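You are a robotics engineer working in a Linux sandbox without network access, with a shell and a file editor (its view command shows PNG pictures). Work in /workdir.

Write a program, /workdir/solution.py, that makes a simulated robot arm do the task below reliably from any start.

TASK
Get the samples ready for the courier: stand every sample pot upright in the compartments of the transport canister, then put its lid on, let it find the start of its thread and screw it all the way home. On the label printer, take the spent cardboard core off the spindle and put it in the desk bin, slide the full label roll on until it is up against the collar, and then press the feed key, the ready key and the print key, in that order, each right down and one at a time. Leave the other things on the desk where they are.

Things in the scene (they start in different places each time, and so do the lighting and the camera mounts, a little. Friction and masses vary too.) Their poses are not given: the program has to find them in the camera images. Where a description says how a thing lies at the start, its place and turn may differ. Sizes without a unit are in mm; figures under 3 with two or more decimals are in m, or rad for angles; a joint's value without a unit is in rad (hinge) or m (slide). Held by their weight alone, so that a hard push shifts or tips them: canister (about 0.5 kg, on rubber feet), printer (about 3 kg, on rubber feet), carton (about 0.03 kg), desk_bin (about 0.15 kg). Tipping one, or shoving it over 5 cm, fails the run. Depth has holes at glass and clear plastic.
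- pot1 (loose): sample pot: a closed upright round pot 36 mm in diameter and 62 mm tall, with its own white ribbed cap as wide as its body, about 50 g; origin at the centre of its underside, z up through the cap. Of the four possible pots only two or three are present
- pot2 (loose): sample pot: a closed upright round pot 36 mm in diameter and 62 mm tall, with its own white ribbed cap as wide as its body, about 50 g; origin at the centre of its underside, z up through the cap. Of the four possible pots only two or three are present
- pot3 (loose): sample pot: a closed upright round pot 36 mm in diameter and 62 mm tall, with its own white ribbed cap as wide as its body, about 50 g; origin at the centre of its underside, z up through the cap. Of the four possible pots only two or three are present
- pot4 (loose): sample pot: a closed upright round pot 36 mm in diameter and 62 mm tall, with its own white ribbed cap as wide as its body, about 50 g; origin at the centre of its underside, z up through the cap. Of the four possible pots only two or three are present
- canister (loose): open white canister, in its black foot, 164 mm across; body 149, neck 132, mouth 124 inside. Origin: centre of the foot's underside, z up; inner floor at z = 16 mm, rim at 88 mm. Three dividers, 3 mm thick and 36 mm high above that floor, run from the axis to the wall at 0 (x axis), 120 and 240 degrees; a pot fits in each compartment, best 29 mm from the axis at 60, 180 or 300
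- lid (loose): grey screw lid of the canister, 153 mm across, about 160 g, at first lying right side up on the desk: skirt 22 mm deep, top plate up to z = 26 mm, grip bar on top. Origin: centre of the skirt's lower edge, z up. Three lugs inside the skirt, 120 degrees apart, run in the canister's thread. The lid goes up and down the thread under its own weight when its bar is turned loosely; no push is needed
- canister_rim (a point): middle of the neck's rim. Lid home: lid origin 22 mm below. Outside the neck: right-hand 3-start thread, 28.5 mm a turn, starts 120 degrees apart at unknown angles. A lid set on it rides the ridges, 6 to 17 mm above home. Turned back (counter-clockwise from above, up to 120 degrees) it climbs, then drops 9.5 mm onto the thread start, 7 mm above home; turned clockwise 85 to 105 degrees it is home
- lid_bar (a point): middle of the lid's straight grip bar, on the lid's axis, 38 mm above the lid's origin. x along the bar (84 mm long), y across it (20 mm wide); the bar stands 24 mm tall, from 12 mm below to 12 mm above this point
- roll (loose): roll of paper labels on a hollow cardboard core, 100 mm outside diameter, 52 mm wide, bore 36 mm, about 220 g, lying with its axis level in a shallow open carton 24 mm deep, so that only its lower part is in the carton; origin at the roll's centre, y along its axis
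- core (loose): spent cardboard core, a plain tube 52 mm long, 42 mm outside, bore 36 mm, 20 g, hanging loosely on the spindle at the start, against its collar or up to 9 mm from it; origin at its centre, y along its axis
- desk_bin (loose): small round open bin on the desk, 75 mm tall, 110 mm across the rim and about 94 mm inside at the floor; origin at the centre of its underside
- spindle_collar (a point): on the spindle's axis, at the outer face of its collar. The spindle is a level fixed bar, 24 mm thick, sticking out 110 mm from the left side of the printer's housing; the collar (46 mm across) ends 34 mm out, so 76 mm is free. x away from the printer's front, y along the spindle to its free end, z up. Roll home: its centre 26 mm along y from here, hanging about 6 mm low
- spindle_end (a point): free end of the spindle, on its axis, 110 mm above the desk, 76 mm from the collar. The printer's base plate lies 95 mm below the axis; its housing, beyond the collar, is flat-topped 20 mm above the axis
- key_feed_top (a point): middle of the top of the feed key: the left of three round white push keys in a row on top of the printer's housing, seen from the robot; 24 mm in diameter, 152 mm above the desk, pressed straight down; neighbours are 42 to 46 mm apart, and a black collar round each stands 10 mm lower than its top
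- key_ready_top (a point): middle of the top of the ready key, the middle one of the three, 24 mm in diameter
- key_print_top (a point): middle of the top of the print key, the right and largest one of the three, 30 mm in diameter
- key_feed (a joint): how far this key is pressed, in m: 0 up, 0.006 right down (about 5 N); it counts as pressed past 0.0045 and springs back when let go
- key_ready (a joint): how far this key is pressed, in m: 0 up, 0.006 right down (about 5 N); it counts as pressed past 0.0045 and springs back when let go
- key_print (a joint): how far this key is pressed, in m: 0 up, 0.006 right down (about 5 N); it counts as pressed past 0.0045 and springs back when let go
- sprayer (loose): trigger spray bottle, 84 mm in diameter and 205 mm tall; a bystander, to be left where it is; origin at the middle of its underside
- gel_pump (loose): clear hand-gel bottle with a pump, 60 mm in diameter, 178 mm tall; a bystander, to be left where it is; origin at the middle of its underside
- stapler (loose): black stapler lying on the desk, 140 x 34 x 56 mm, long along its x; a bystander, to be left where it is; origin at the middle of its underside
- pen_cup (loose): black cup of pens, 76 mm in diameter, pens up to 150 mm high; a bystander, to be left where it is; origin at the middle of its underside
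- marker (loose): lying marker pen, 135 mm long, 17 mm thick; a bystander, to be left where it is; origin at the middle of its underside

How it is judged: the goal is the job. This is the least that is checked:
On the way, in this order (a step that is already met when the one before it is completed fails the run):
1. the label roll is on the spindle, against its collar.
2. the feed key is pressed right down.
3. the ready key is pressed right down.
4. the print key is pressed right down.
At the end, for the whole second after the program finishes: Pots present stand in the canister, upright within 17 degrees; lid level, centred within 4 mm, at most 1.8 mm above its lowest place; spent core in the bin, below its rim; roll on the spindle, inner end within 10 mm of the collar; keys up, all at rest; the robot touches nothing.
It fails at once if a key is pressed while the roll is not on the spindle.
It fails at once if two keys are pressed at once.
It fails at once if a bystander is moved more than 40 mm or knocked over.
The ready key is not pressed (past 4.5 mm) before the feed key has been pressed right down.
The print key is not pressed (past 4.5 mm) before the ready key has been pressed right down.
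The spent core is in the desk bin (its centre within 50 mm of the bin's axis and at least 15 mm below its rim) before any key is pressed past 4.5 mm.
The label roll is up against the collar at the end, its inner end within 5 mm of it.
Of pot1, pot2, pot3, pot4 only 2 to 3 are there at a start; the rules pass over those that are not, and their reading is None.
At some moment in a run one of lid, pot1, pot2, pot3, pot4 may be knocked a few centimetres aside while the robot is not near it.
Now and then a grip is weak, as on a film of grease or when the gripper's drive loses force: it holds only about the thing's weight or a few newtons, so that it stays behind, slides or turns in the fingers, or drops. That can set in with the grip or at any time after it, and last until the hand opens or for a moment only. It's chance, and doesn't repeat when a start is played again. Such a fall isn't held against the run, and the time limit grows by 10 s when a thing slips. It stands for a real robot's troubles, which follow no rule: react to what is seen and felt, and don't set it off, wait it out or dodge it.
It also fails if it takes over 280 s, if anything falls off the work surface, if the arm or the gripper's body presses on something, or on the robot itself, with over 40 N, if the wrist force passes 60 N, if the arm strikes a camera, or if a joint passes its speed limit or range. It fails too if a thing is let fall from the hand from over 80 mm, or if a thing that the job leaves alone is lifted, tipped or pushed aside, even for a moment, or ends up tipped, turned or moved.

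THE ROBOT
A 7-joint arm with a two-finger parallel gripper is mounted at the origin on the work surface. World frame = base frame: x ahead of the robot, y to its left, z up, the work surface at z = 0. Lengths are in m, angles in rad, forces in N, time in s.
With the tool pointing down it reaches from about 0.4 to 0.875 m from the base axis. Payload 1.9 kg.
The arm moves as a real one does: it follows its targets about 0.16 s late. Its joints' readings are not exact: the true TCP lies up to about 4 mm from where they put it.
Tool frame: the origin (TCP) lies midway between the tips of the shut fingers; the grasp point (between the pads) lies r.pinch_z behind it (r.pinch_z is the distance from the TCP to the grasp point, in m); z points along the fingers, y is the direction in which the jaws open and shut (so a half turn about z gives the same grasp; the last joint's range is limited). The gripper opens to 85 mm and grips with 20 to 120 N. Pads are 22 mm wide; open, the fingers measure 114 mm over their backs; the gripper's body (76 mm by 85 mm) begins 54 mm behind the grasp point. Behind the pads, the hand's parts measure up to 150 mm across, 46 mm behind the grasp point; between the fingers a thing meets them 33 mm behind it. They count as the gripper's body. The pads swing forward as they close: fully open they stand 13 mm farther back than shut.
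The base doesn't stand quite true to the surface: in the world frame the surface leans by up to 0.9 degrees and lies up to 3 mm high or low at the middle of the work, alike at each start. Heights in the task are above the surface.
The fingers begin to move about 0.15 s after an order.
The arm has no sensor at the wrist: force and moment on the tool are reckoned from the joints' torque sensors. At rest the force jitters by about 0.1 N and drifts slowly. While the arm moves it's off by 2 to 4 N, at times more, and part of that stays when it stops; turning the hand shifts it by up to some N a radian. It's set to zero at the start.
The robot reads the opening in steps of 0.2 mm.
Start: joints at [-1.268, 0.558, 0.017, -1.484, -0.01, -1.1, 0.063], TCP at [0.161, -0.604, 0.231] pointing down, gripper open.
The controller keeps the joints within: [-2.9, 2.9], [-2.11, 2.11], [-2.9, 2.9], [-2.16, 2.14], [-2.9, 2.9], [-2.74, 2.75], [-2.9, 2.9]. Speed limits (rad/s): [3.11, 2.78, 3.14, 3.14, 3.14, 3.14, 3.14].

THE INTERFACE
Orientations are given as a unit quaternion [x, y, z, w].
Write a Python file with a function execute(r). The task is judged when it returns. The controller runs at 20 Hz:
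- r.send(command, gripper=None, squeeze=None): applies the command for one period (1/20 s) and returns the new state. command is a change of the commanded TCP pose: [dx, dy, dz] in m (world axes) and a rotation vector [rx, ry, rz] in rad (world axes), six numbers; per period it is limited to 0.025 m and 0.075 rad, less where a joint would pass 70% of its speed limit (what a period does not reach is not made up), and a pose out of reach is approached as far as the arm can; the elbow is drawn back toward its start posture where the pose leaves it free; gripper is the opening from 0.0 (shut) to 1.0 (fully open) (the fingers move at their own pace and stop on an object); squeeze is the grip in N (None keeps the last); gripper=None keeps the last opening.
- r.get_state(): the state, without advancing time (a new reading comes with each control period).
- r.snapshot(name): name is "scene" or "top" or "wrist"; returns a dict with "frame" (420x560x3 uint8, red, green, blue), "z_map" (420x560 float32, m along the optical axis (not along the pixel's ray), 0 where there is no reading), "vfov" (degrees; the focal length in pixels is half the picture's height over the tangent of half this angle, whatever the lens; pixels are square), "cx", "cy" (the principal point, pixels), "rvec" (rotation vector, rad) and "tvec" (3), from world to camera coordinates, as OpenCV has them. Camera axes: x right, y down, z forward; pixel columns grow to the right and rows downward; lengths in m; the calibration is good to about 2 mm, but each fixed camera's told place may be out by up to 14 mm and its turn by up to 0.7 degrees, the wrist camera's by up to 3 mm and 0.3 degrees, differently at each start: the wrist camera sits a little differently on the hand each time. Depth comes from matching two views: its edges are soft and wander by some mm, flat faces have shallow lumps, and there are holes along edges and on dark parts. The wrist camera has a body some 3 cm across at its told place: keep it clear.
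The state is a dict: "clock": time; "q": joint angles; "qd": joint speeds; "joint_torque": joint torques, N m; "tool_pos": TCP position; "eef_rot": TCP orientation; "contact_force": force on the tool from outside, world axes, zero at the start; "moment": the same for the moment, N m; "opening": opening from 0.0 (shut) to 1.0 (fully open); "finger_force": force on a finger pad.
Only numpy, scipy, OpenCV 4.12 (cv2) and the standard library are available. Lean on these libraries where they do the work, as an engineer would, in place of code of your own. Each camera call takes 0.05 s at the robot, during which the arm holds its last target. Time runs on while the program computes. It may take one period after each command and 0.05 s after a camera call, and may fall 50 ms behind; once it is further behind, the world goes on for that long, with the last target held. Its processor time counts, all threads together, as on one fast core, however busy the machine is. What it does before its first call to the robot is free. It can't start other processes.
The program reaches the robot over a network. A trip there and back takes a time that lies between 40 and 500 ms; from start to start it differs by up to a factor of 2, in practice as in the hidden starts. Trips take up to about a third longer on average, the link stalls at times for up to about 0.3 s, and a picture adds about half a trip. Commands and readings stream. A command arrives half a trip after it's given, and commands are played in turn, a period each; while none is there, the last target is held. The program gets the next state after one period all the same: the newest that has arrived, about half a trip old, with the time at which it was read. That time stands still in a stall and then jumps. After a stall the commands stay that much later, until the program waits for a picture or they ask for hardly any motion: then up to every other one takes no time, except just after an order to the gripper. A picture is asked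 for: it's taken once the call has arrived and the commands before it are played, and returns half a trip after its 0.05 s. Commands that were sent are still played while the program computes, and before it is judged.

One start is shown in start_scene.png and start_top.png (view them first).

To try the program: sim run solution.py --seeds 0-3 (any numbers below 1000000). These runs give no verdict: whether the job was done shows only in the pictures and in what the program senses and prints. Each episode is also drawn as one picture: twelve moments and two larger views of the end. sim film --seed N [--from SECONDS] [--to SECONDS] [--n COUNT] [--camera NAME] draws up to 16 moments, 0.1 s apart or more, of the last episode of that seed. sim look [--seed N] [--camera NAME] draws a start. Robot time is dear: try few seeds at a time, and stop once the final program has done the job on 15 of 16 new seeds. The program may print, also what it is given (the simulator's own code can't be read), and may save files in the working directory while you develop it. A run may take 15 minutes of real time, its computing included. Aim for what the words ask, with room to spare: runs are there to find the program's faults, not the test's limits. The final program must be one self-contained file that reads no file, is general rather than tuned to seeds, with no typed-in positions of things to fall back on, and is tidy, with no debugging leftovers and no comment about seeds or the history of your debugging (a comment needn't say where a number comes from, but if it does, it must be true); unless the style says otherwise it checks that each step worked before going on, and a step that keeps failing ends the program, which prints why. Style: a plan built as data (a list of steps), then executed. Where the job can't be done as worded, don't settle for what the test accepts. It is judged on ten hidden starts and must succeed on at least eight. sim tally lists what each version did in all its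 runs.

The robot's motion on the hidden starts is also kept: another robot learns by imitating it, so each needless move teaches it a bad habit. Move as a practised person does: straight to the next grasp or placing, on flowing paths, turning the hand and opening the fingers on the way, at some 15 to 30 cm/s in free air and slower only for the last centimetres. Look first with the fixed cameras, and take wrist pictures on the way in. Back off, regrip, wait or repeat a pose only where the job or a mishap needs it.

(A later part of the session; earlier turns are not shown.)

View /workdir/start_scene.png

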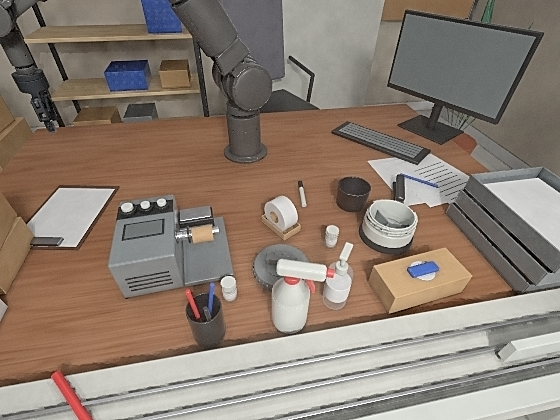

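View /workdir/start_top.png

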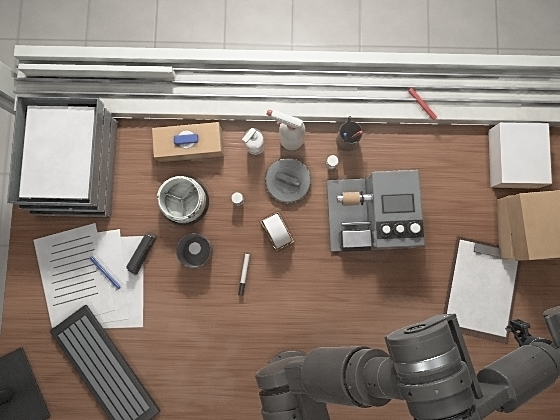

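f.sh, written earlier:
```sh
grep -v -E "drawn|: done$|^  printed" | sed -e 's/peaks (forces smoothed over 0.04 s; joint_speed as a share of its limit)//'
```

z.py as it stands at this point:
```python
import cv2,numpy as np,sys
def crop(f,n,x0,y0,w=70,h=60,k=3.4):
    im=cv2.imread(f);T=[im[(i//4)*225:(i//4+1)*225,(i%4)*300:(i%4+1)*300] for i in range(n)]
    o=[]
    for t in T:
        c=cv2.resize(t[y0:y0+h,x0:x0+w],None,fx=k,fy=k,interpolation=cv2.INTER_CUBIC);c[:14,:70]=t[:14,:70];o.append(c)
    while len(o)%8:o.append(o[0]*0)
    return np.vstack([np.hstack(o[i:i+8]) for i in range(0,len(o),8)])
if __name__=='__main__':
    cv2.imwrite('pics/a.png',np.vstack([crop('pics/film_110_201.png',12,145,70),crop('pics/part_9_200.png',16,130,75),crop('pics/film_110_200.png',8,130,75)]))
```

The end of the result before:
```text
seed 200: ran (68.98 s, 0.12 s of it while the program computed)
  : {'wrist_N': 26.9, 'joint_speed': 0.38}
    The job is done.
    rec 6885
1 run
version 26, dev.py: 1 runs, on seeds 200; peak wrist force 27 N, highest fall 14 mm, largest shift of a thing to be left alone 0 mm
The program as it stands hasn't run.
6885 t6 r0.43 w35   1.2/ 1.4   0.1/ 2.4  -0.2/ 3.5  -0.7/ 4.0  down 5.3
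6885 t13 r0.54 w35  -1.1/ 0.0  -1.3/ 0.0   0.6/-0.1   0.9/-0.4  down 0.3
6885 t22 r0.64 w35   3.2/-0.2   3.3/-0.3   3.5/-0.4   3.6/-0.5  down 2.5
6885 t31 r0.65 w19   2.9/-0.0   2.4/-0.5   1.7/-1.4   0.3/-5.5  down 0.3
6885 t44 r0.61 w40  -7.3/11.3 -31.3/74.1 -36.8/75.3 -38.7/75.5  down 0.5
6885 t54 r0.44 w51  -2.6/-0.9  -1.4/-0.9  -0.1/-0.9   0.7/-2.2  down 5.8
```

```bash
cd /workdir && awk 'length>120{print NR": "$0}' solution.py; md5sum solution.py && sim run solution.py --seeds 300-303 | tee final2.txt | ./f.sh; sim tally | tail -1
cat > e.py <<'E'
import cv2,numpy as np,sys,glob,os
rows=[]
for s in sys.argv[1:]:
    im=cv2.imread(max(glob.glob(f'pics/film_*_{s}.png'),key=os.path.getmtime))
    a=im[:225,:300];b=im[450:675,900:];d=cv2.convertScaleAbs(cv2.absdiff(a,b),alpha=2)
    t=im[790:1070,680:1180].copy();cv2.putText(t,s,(5,270),0,.8,(0,255,255),2)
    rows.append(np.hstack([cv2.resize(np.hstack([x[60:200,20:270] for x in (a,b,d)]),None,fx=2,fy=2,interpolation=cv2.INTER_CUBIC),t]))
cv2.imwrite('pics/a.png',np.vstack(rows))
E
python3 e.py 300 301 302 303
```

View /workdir/pics/a.png

```text
c0aa3377b174247404296f1f1e754b29  solution.py
seed 300: ran (60.58 s, 0.12 s of it while the program computed)
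  : {'wrist_N': 14.06, 'joint_speed': 0.32}
    The job is done.
seed 301: ran (74.88 s, 0.23 s of it while the program computed)
  : {'wrist_N': 23.69, 'joint_speed': 0.38}
    The job is done.
seed 302: ran (68.78 s, 0.12 s of it while the program computed)
  : {'wrist_N': 19.42, 'joint_speed': 0.33}
    The job is done.
seed 303: ran (69.42 s, 0.12 s of it while the program computed)
  : {'wrist_N': 22.24, 'joint_speed': 0.34}
      5.7 s  stand pot 1 in the canister: it slipped out of the fingers
    The job is done.
4 run
version 27, solution.py as it stands: 4 runs, on seeds 300-303; peak wrist force 24 N, highest fall 11 mm, largest shift of a thing to be left alone 1 mm
```

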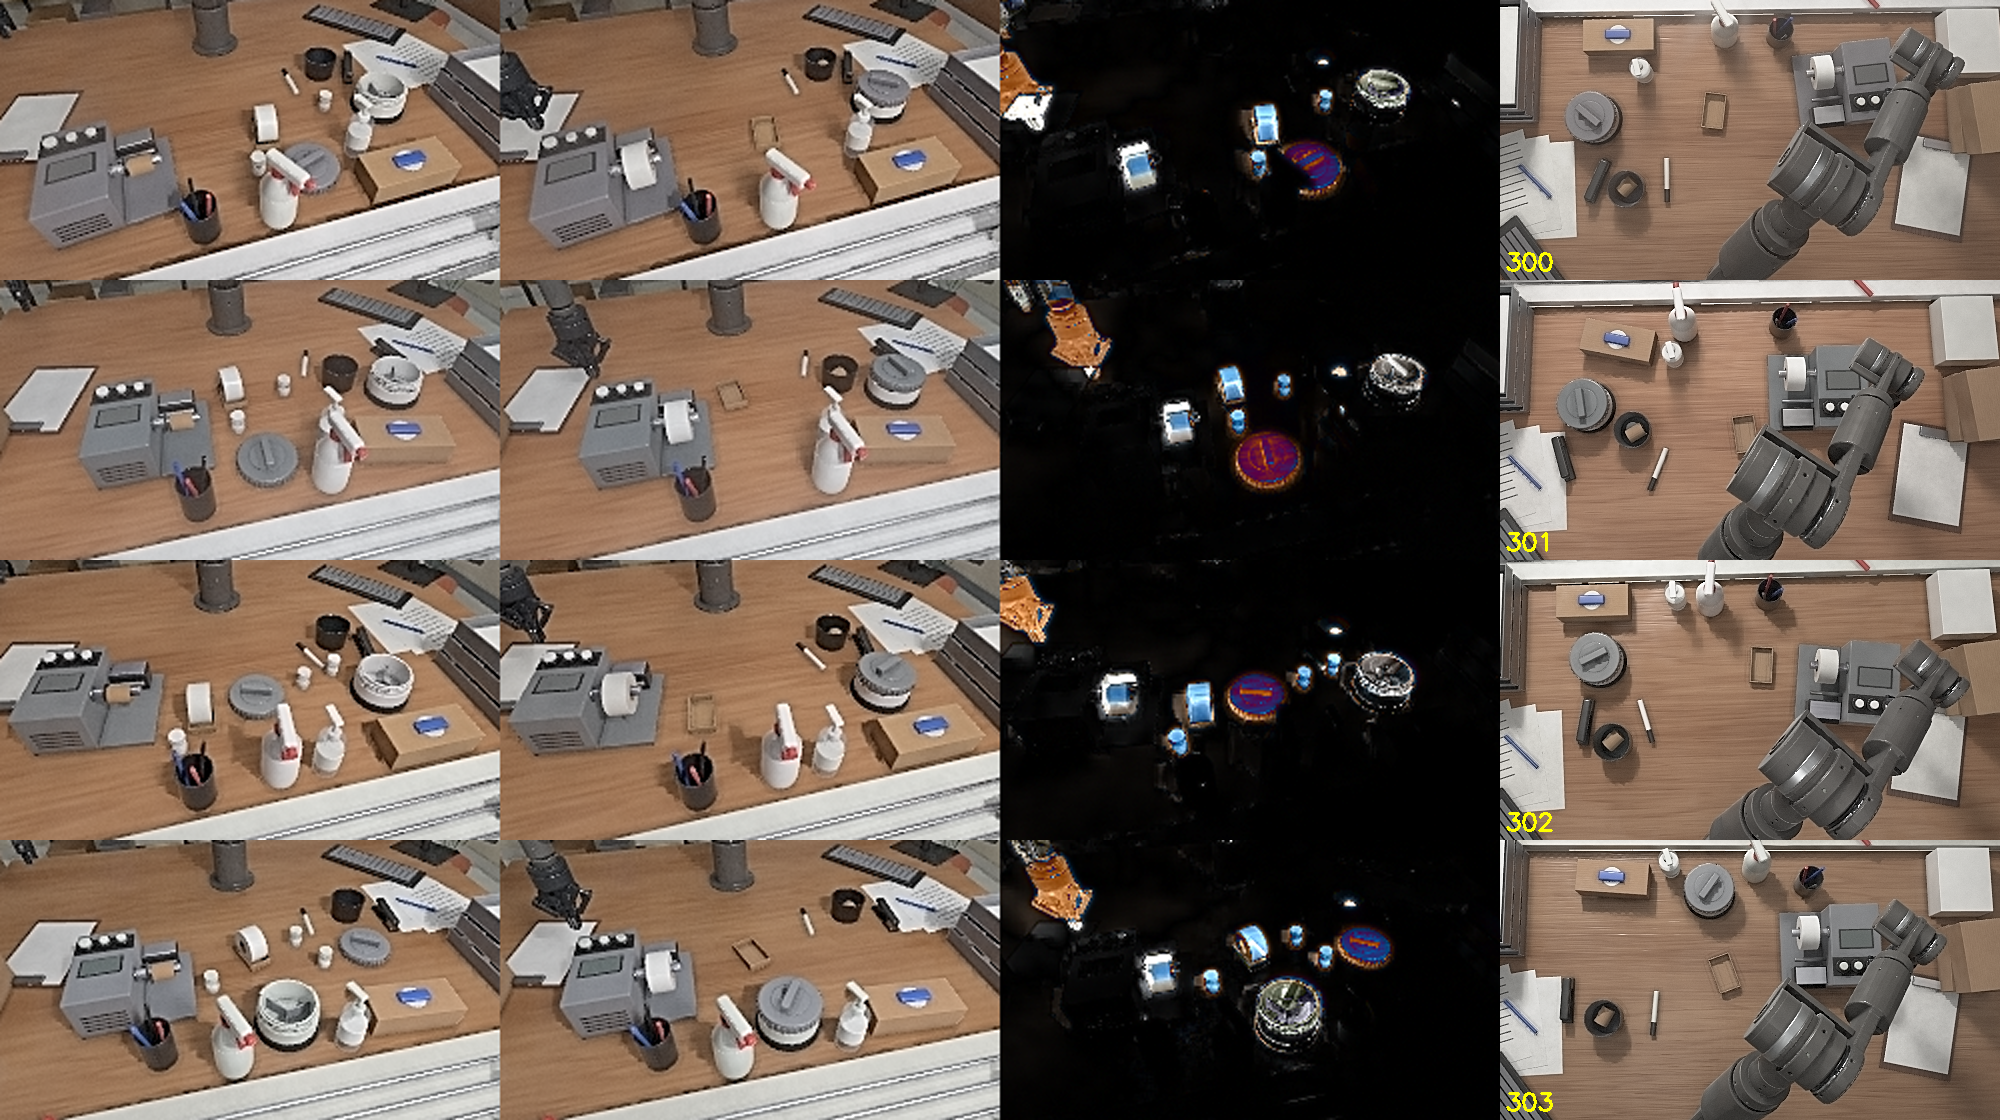

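```bash
cd /workdir && sim run solution.py --seeds 304-307 | tee -a final2.txt | ./f.sh; sim tally | tail -1; python3 e.py 304 305 306 307
```

View /workdir/pics/a.png

```text
seed 304: ran (55.28 s, 0.12 s of it while the program computed)
  : {'wrist_N': 18.47, 'joint_speed': 0.31}
    The job is done.
seed 305: ran (59.67 s, 0.12 s of it while the program computed)
  : {'wrist_N': 25.73, 'joint_speed': 0.32}
    The job is done.
seed 306: ran (73.83 s, 0.12 s of it while the program computed)
  : {'wrist_N': 20.87, 'joint_speed': 0.37}
     33.0 s  screw the lid on: it slipped out of the fingers
    The job is done.
seed 307: ran (65.08 s, 0.12 s of it while the program computed)
  : {'wrist_N': 22.24, 'joint_speed': 0.36}
    The job is done.
4 run
version 27, solution.py as it stands: 8 runs, on seeds 300-307; peak wrist force 26 N, highest fall 12 mm, largest shift of a thing to be left alone 2 mm
```

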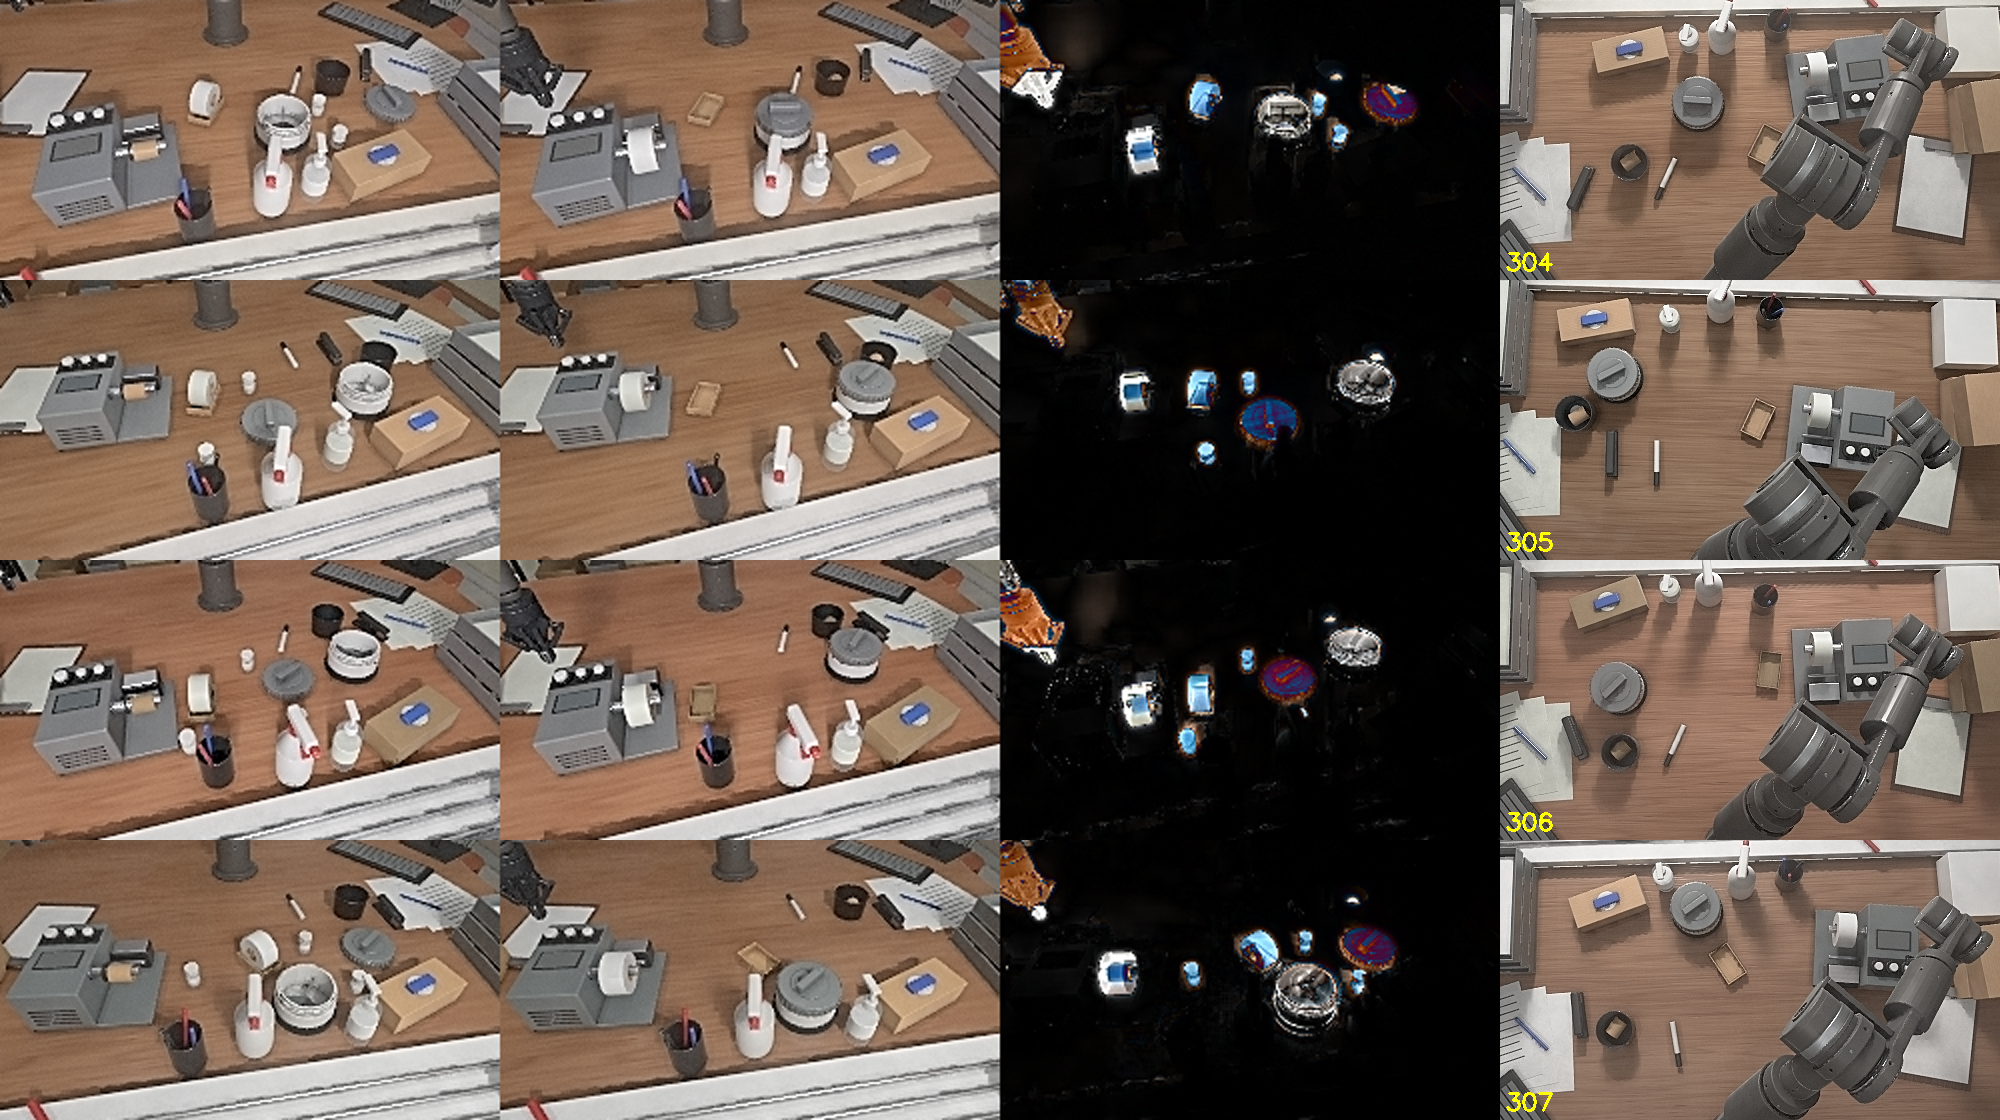

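```bash
cd /workdir && sim run solution.py --seeds 308-311 | tee -a final2.txt | ./f.sh; sim tally | tail -1; python3 e.py 308 309 310 311
```

View /workdir/pics/a.png

```text
seed 308: ran (64.32 s, 0.12 s of it while the program computed)
  : {'wrist_N': 24.24, 'joint_speed': 0.37}
    The job is done.
seed 309: ran (65.43 s, 0.12 s of it while the program computed)
  : {'wrist_N': 14.3, 'joint_speed': 0.32}
    The job is done.
seed 310: ran (58.74 s, 0.14 s of it while the program computed)
  : {'wrist_N': 27.5, 'joint_speed': 0.36}
    The job is done.
seed 311: ran (57.94 s, 0.12 s of it while the program computed)
  : {'wrist_N': 27.37, 'joint_speed': 0.35}
    The job is done.
4 run
version 27, solution.py as it stands: 12 runs, on seeds 300-311; peak wrist force 28 N, highest fall 14 mm, largest shift of a thing to be left alone 2 mm
```

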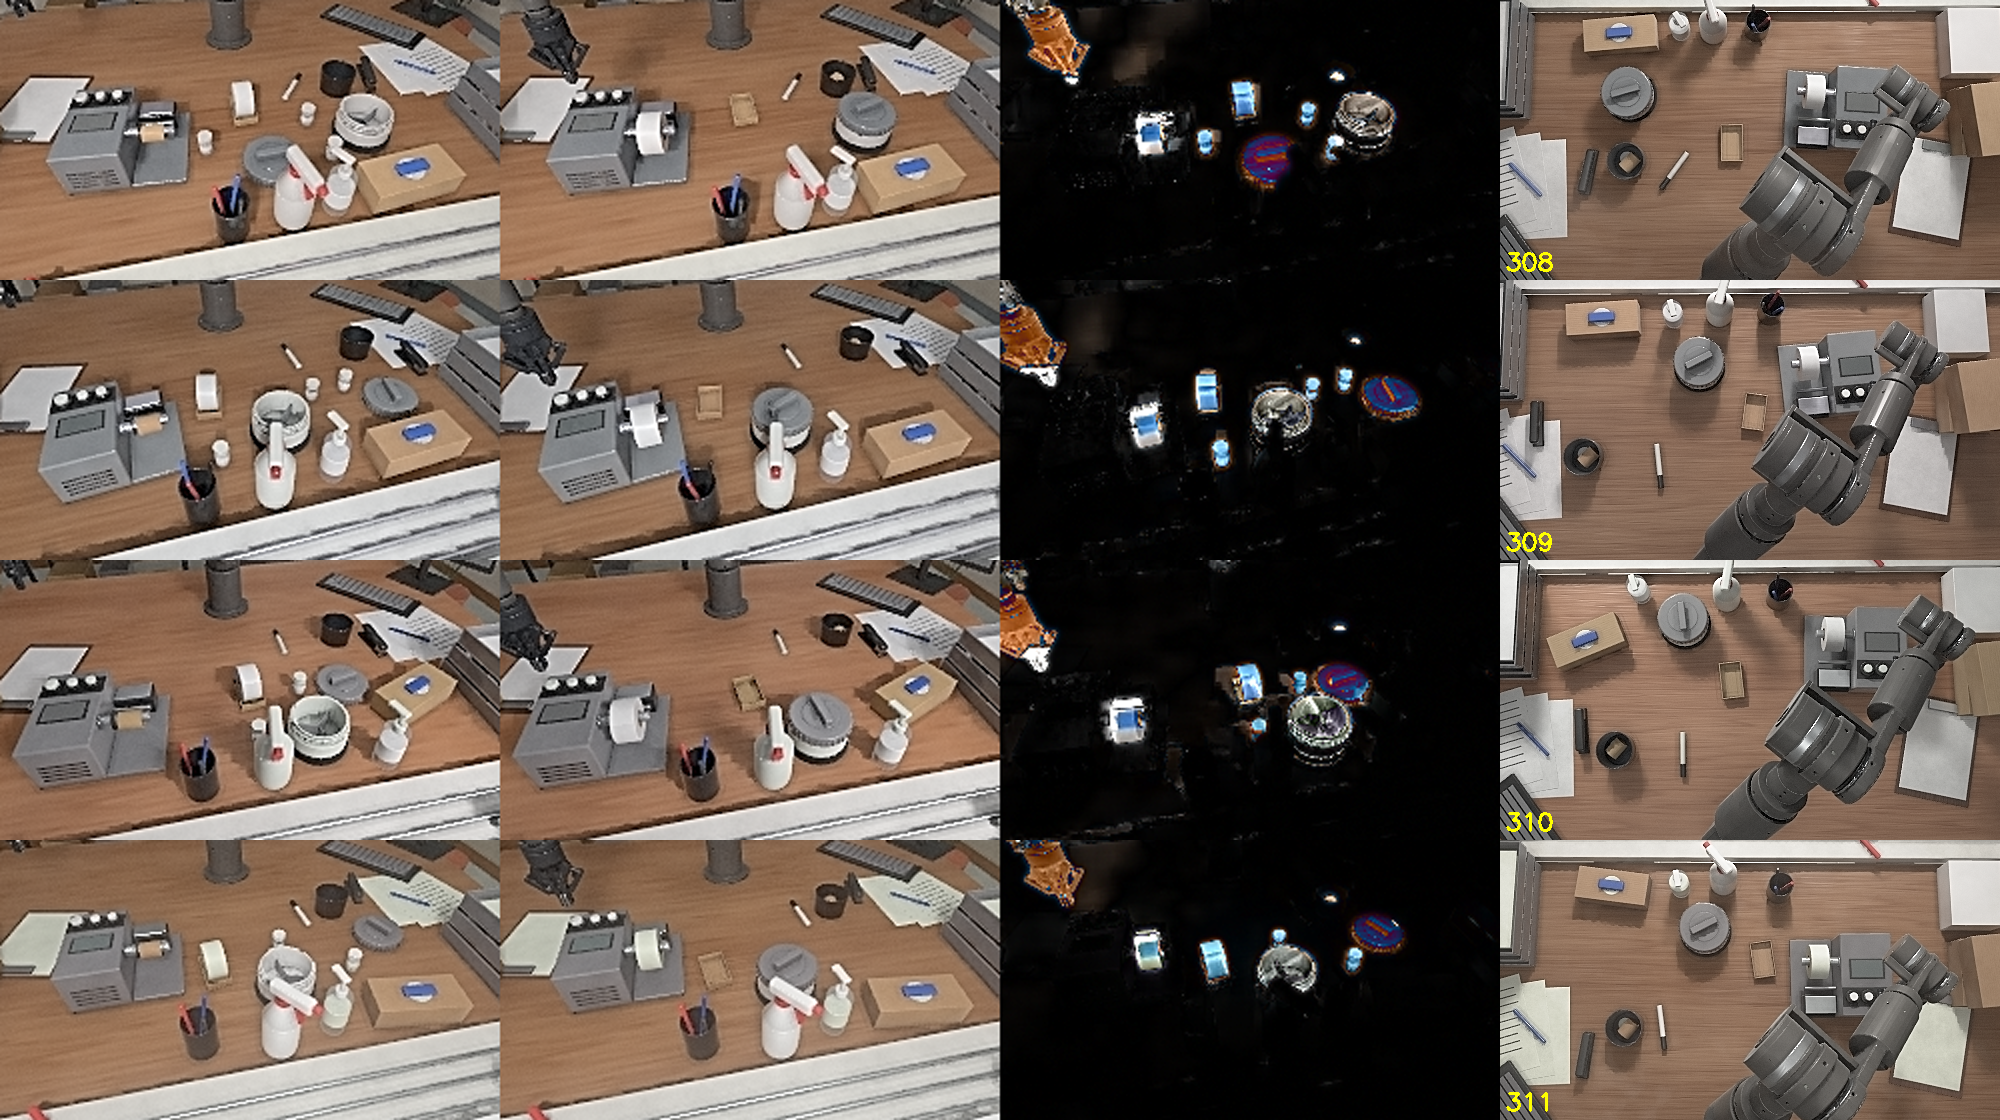

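```bash
cd /workdir && sim run solution.py --seeds 312-315 | tee -a final2.txt | ./f.sh; sim tally | tail -1; python3 e.py 312 313 314 315; md5sum solution.py; grep -n -i -E "open\(|print\(|#.*seed" solution.py
```

View /workdir/pics/a.png

```text
seed 312: ran (59.9 s, 0.12 s of it while the program computed)
  : {'wrist_N': 17.57, 'joint_speed': 0.33}
    The job is done.
seed 313: ran (64.02 s, 0.12 s of it while the program computed)
  : {'wrist_N': 31.56, 'joint_speed': 0.33}
     32.1 s  screw the lid on: the hand met something
    The job is done.
seed 314: ran (63.52 s, 0.12 s of it while the program computed)
  : {'wrist_N': 17.23, 'joint_speed': 0.34}
    The job is done.
seed 315: ran (66.13 s, 0.14 s of it while the program computed)
  : {'wrist_N': 19.57, 'joint_speed': 0.36}
    The job is done.
4 run
version 27, solution.py as it stands: 16 runs, on seeds 300-315; peak wrist force 32 N, highest fall 16 mm, largest shift of a thing to be left alone 2 mm
c0aa3377b174247404296f1f1e754b29  solution.py
1482:            print(f"{job.arm.state['clock']:5.1f} s  {step.name}: {mishap}")
1485:            print(f"{job.arm.state['clock']:5.1f} s  {step.name}: done")
1496:        print(f"Stopped: {mishap}")
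1498:        print("The job is done.")
```

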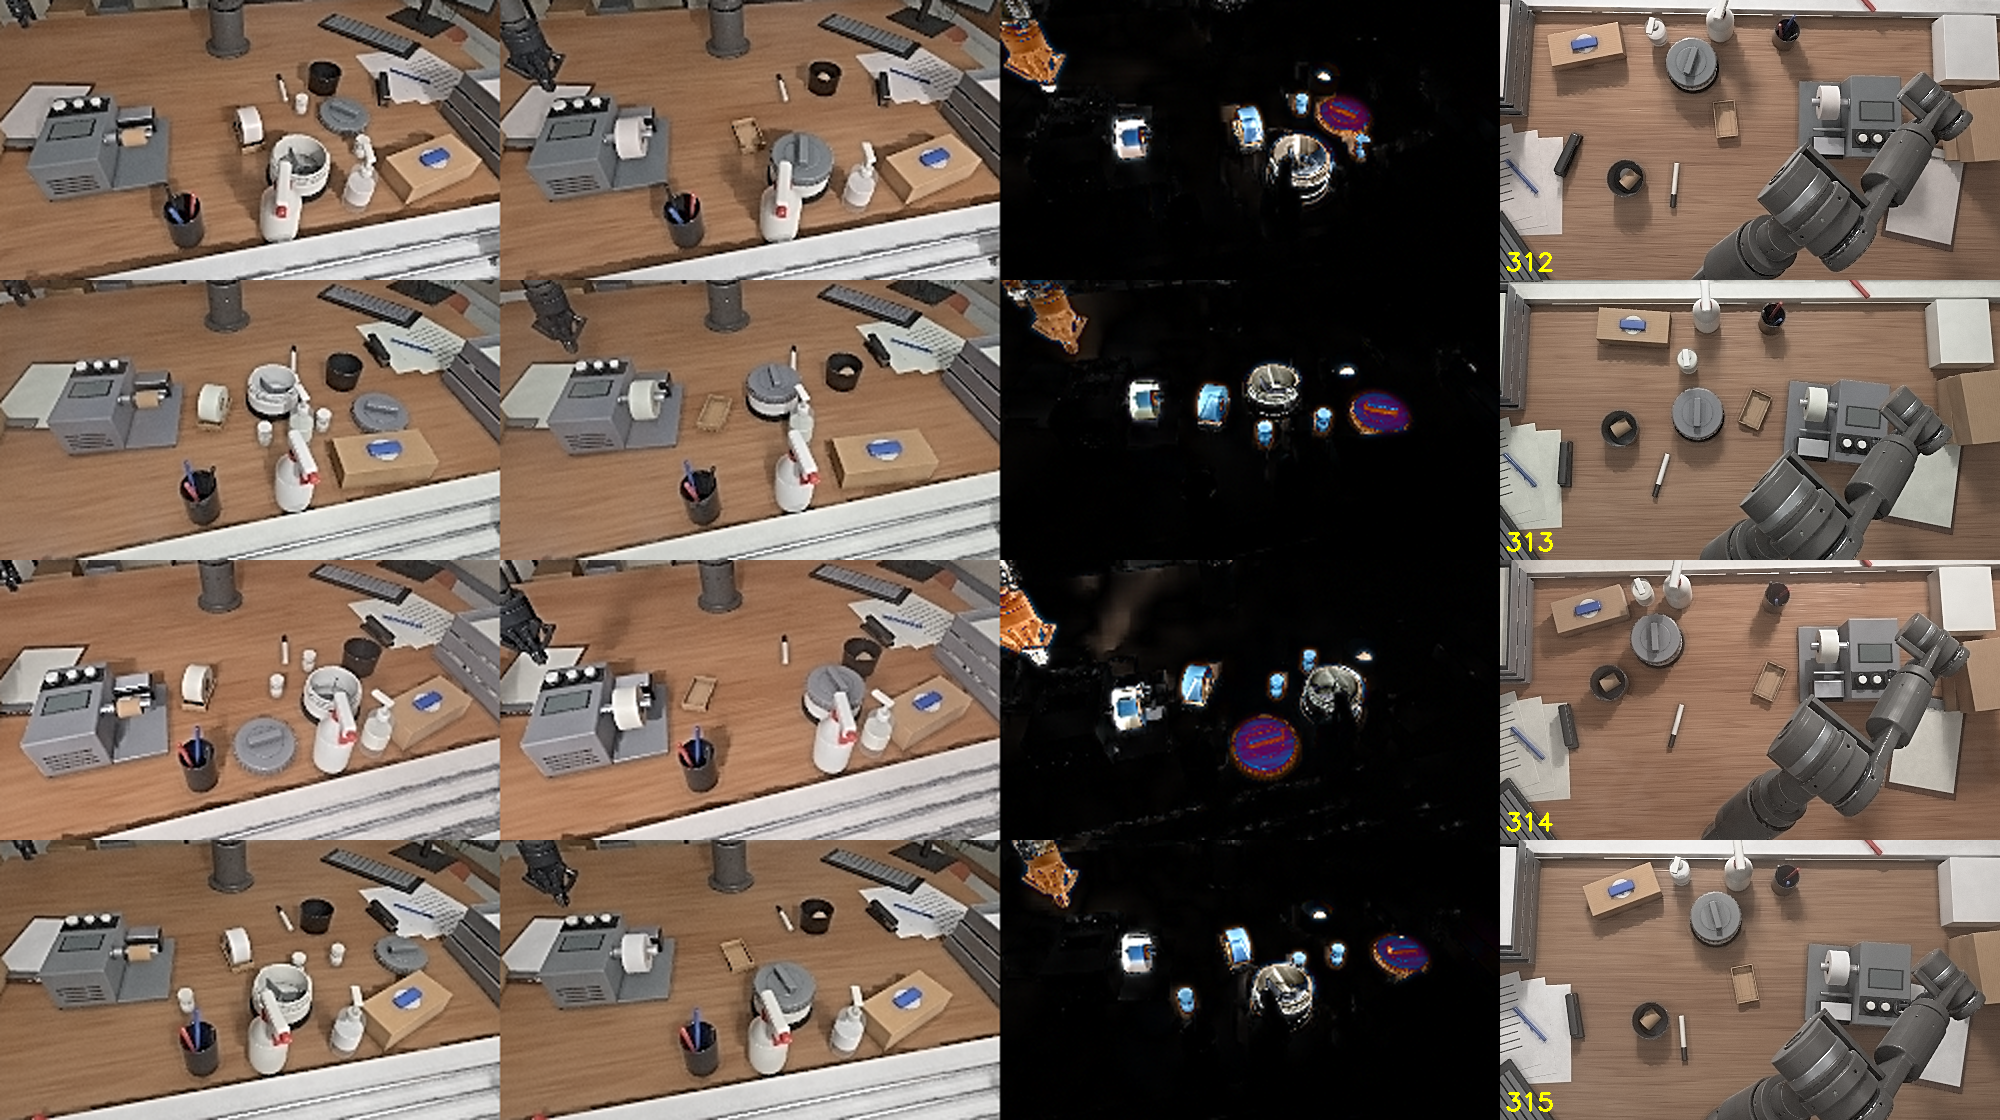

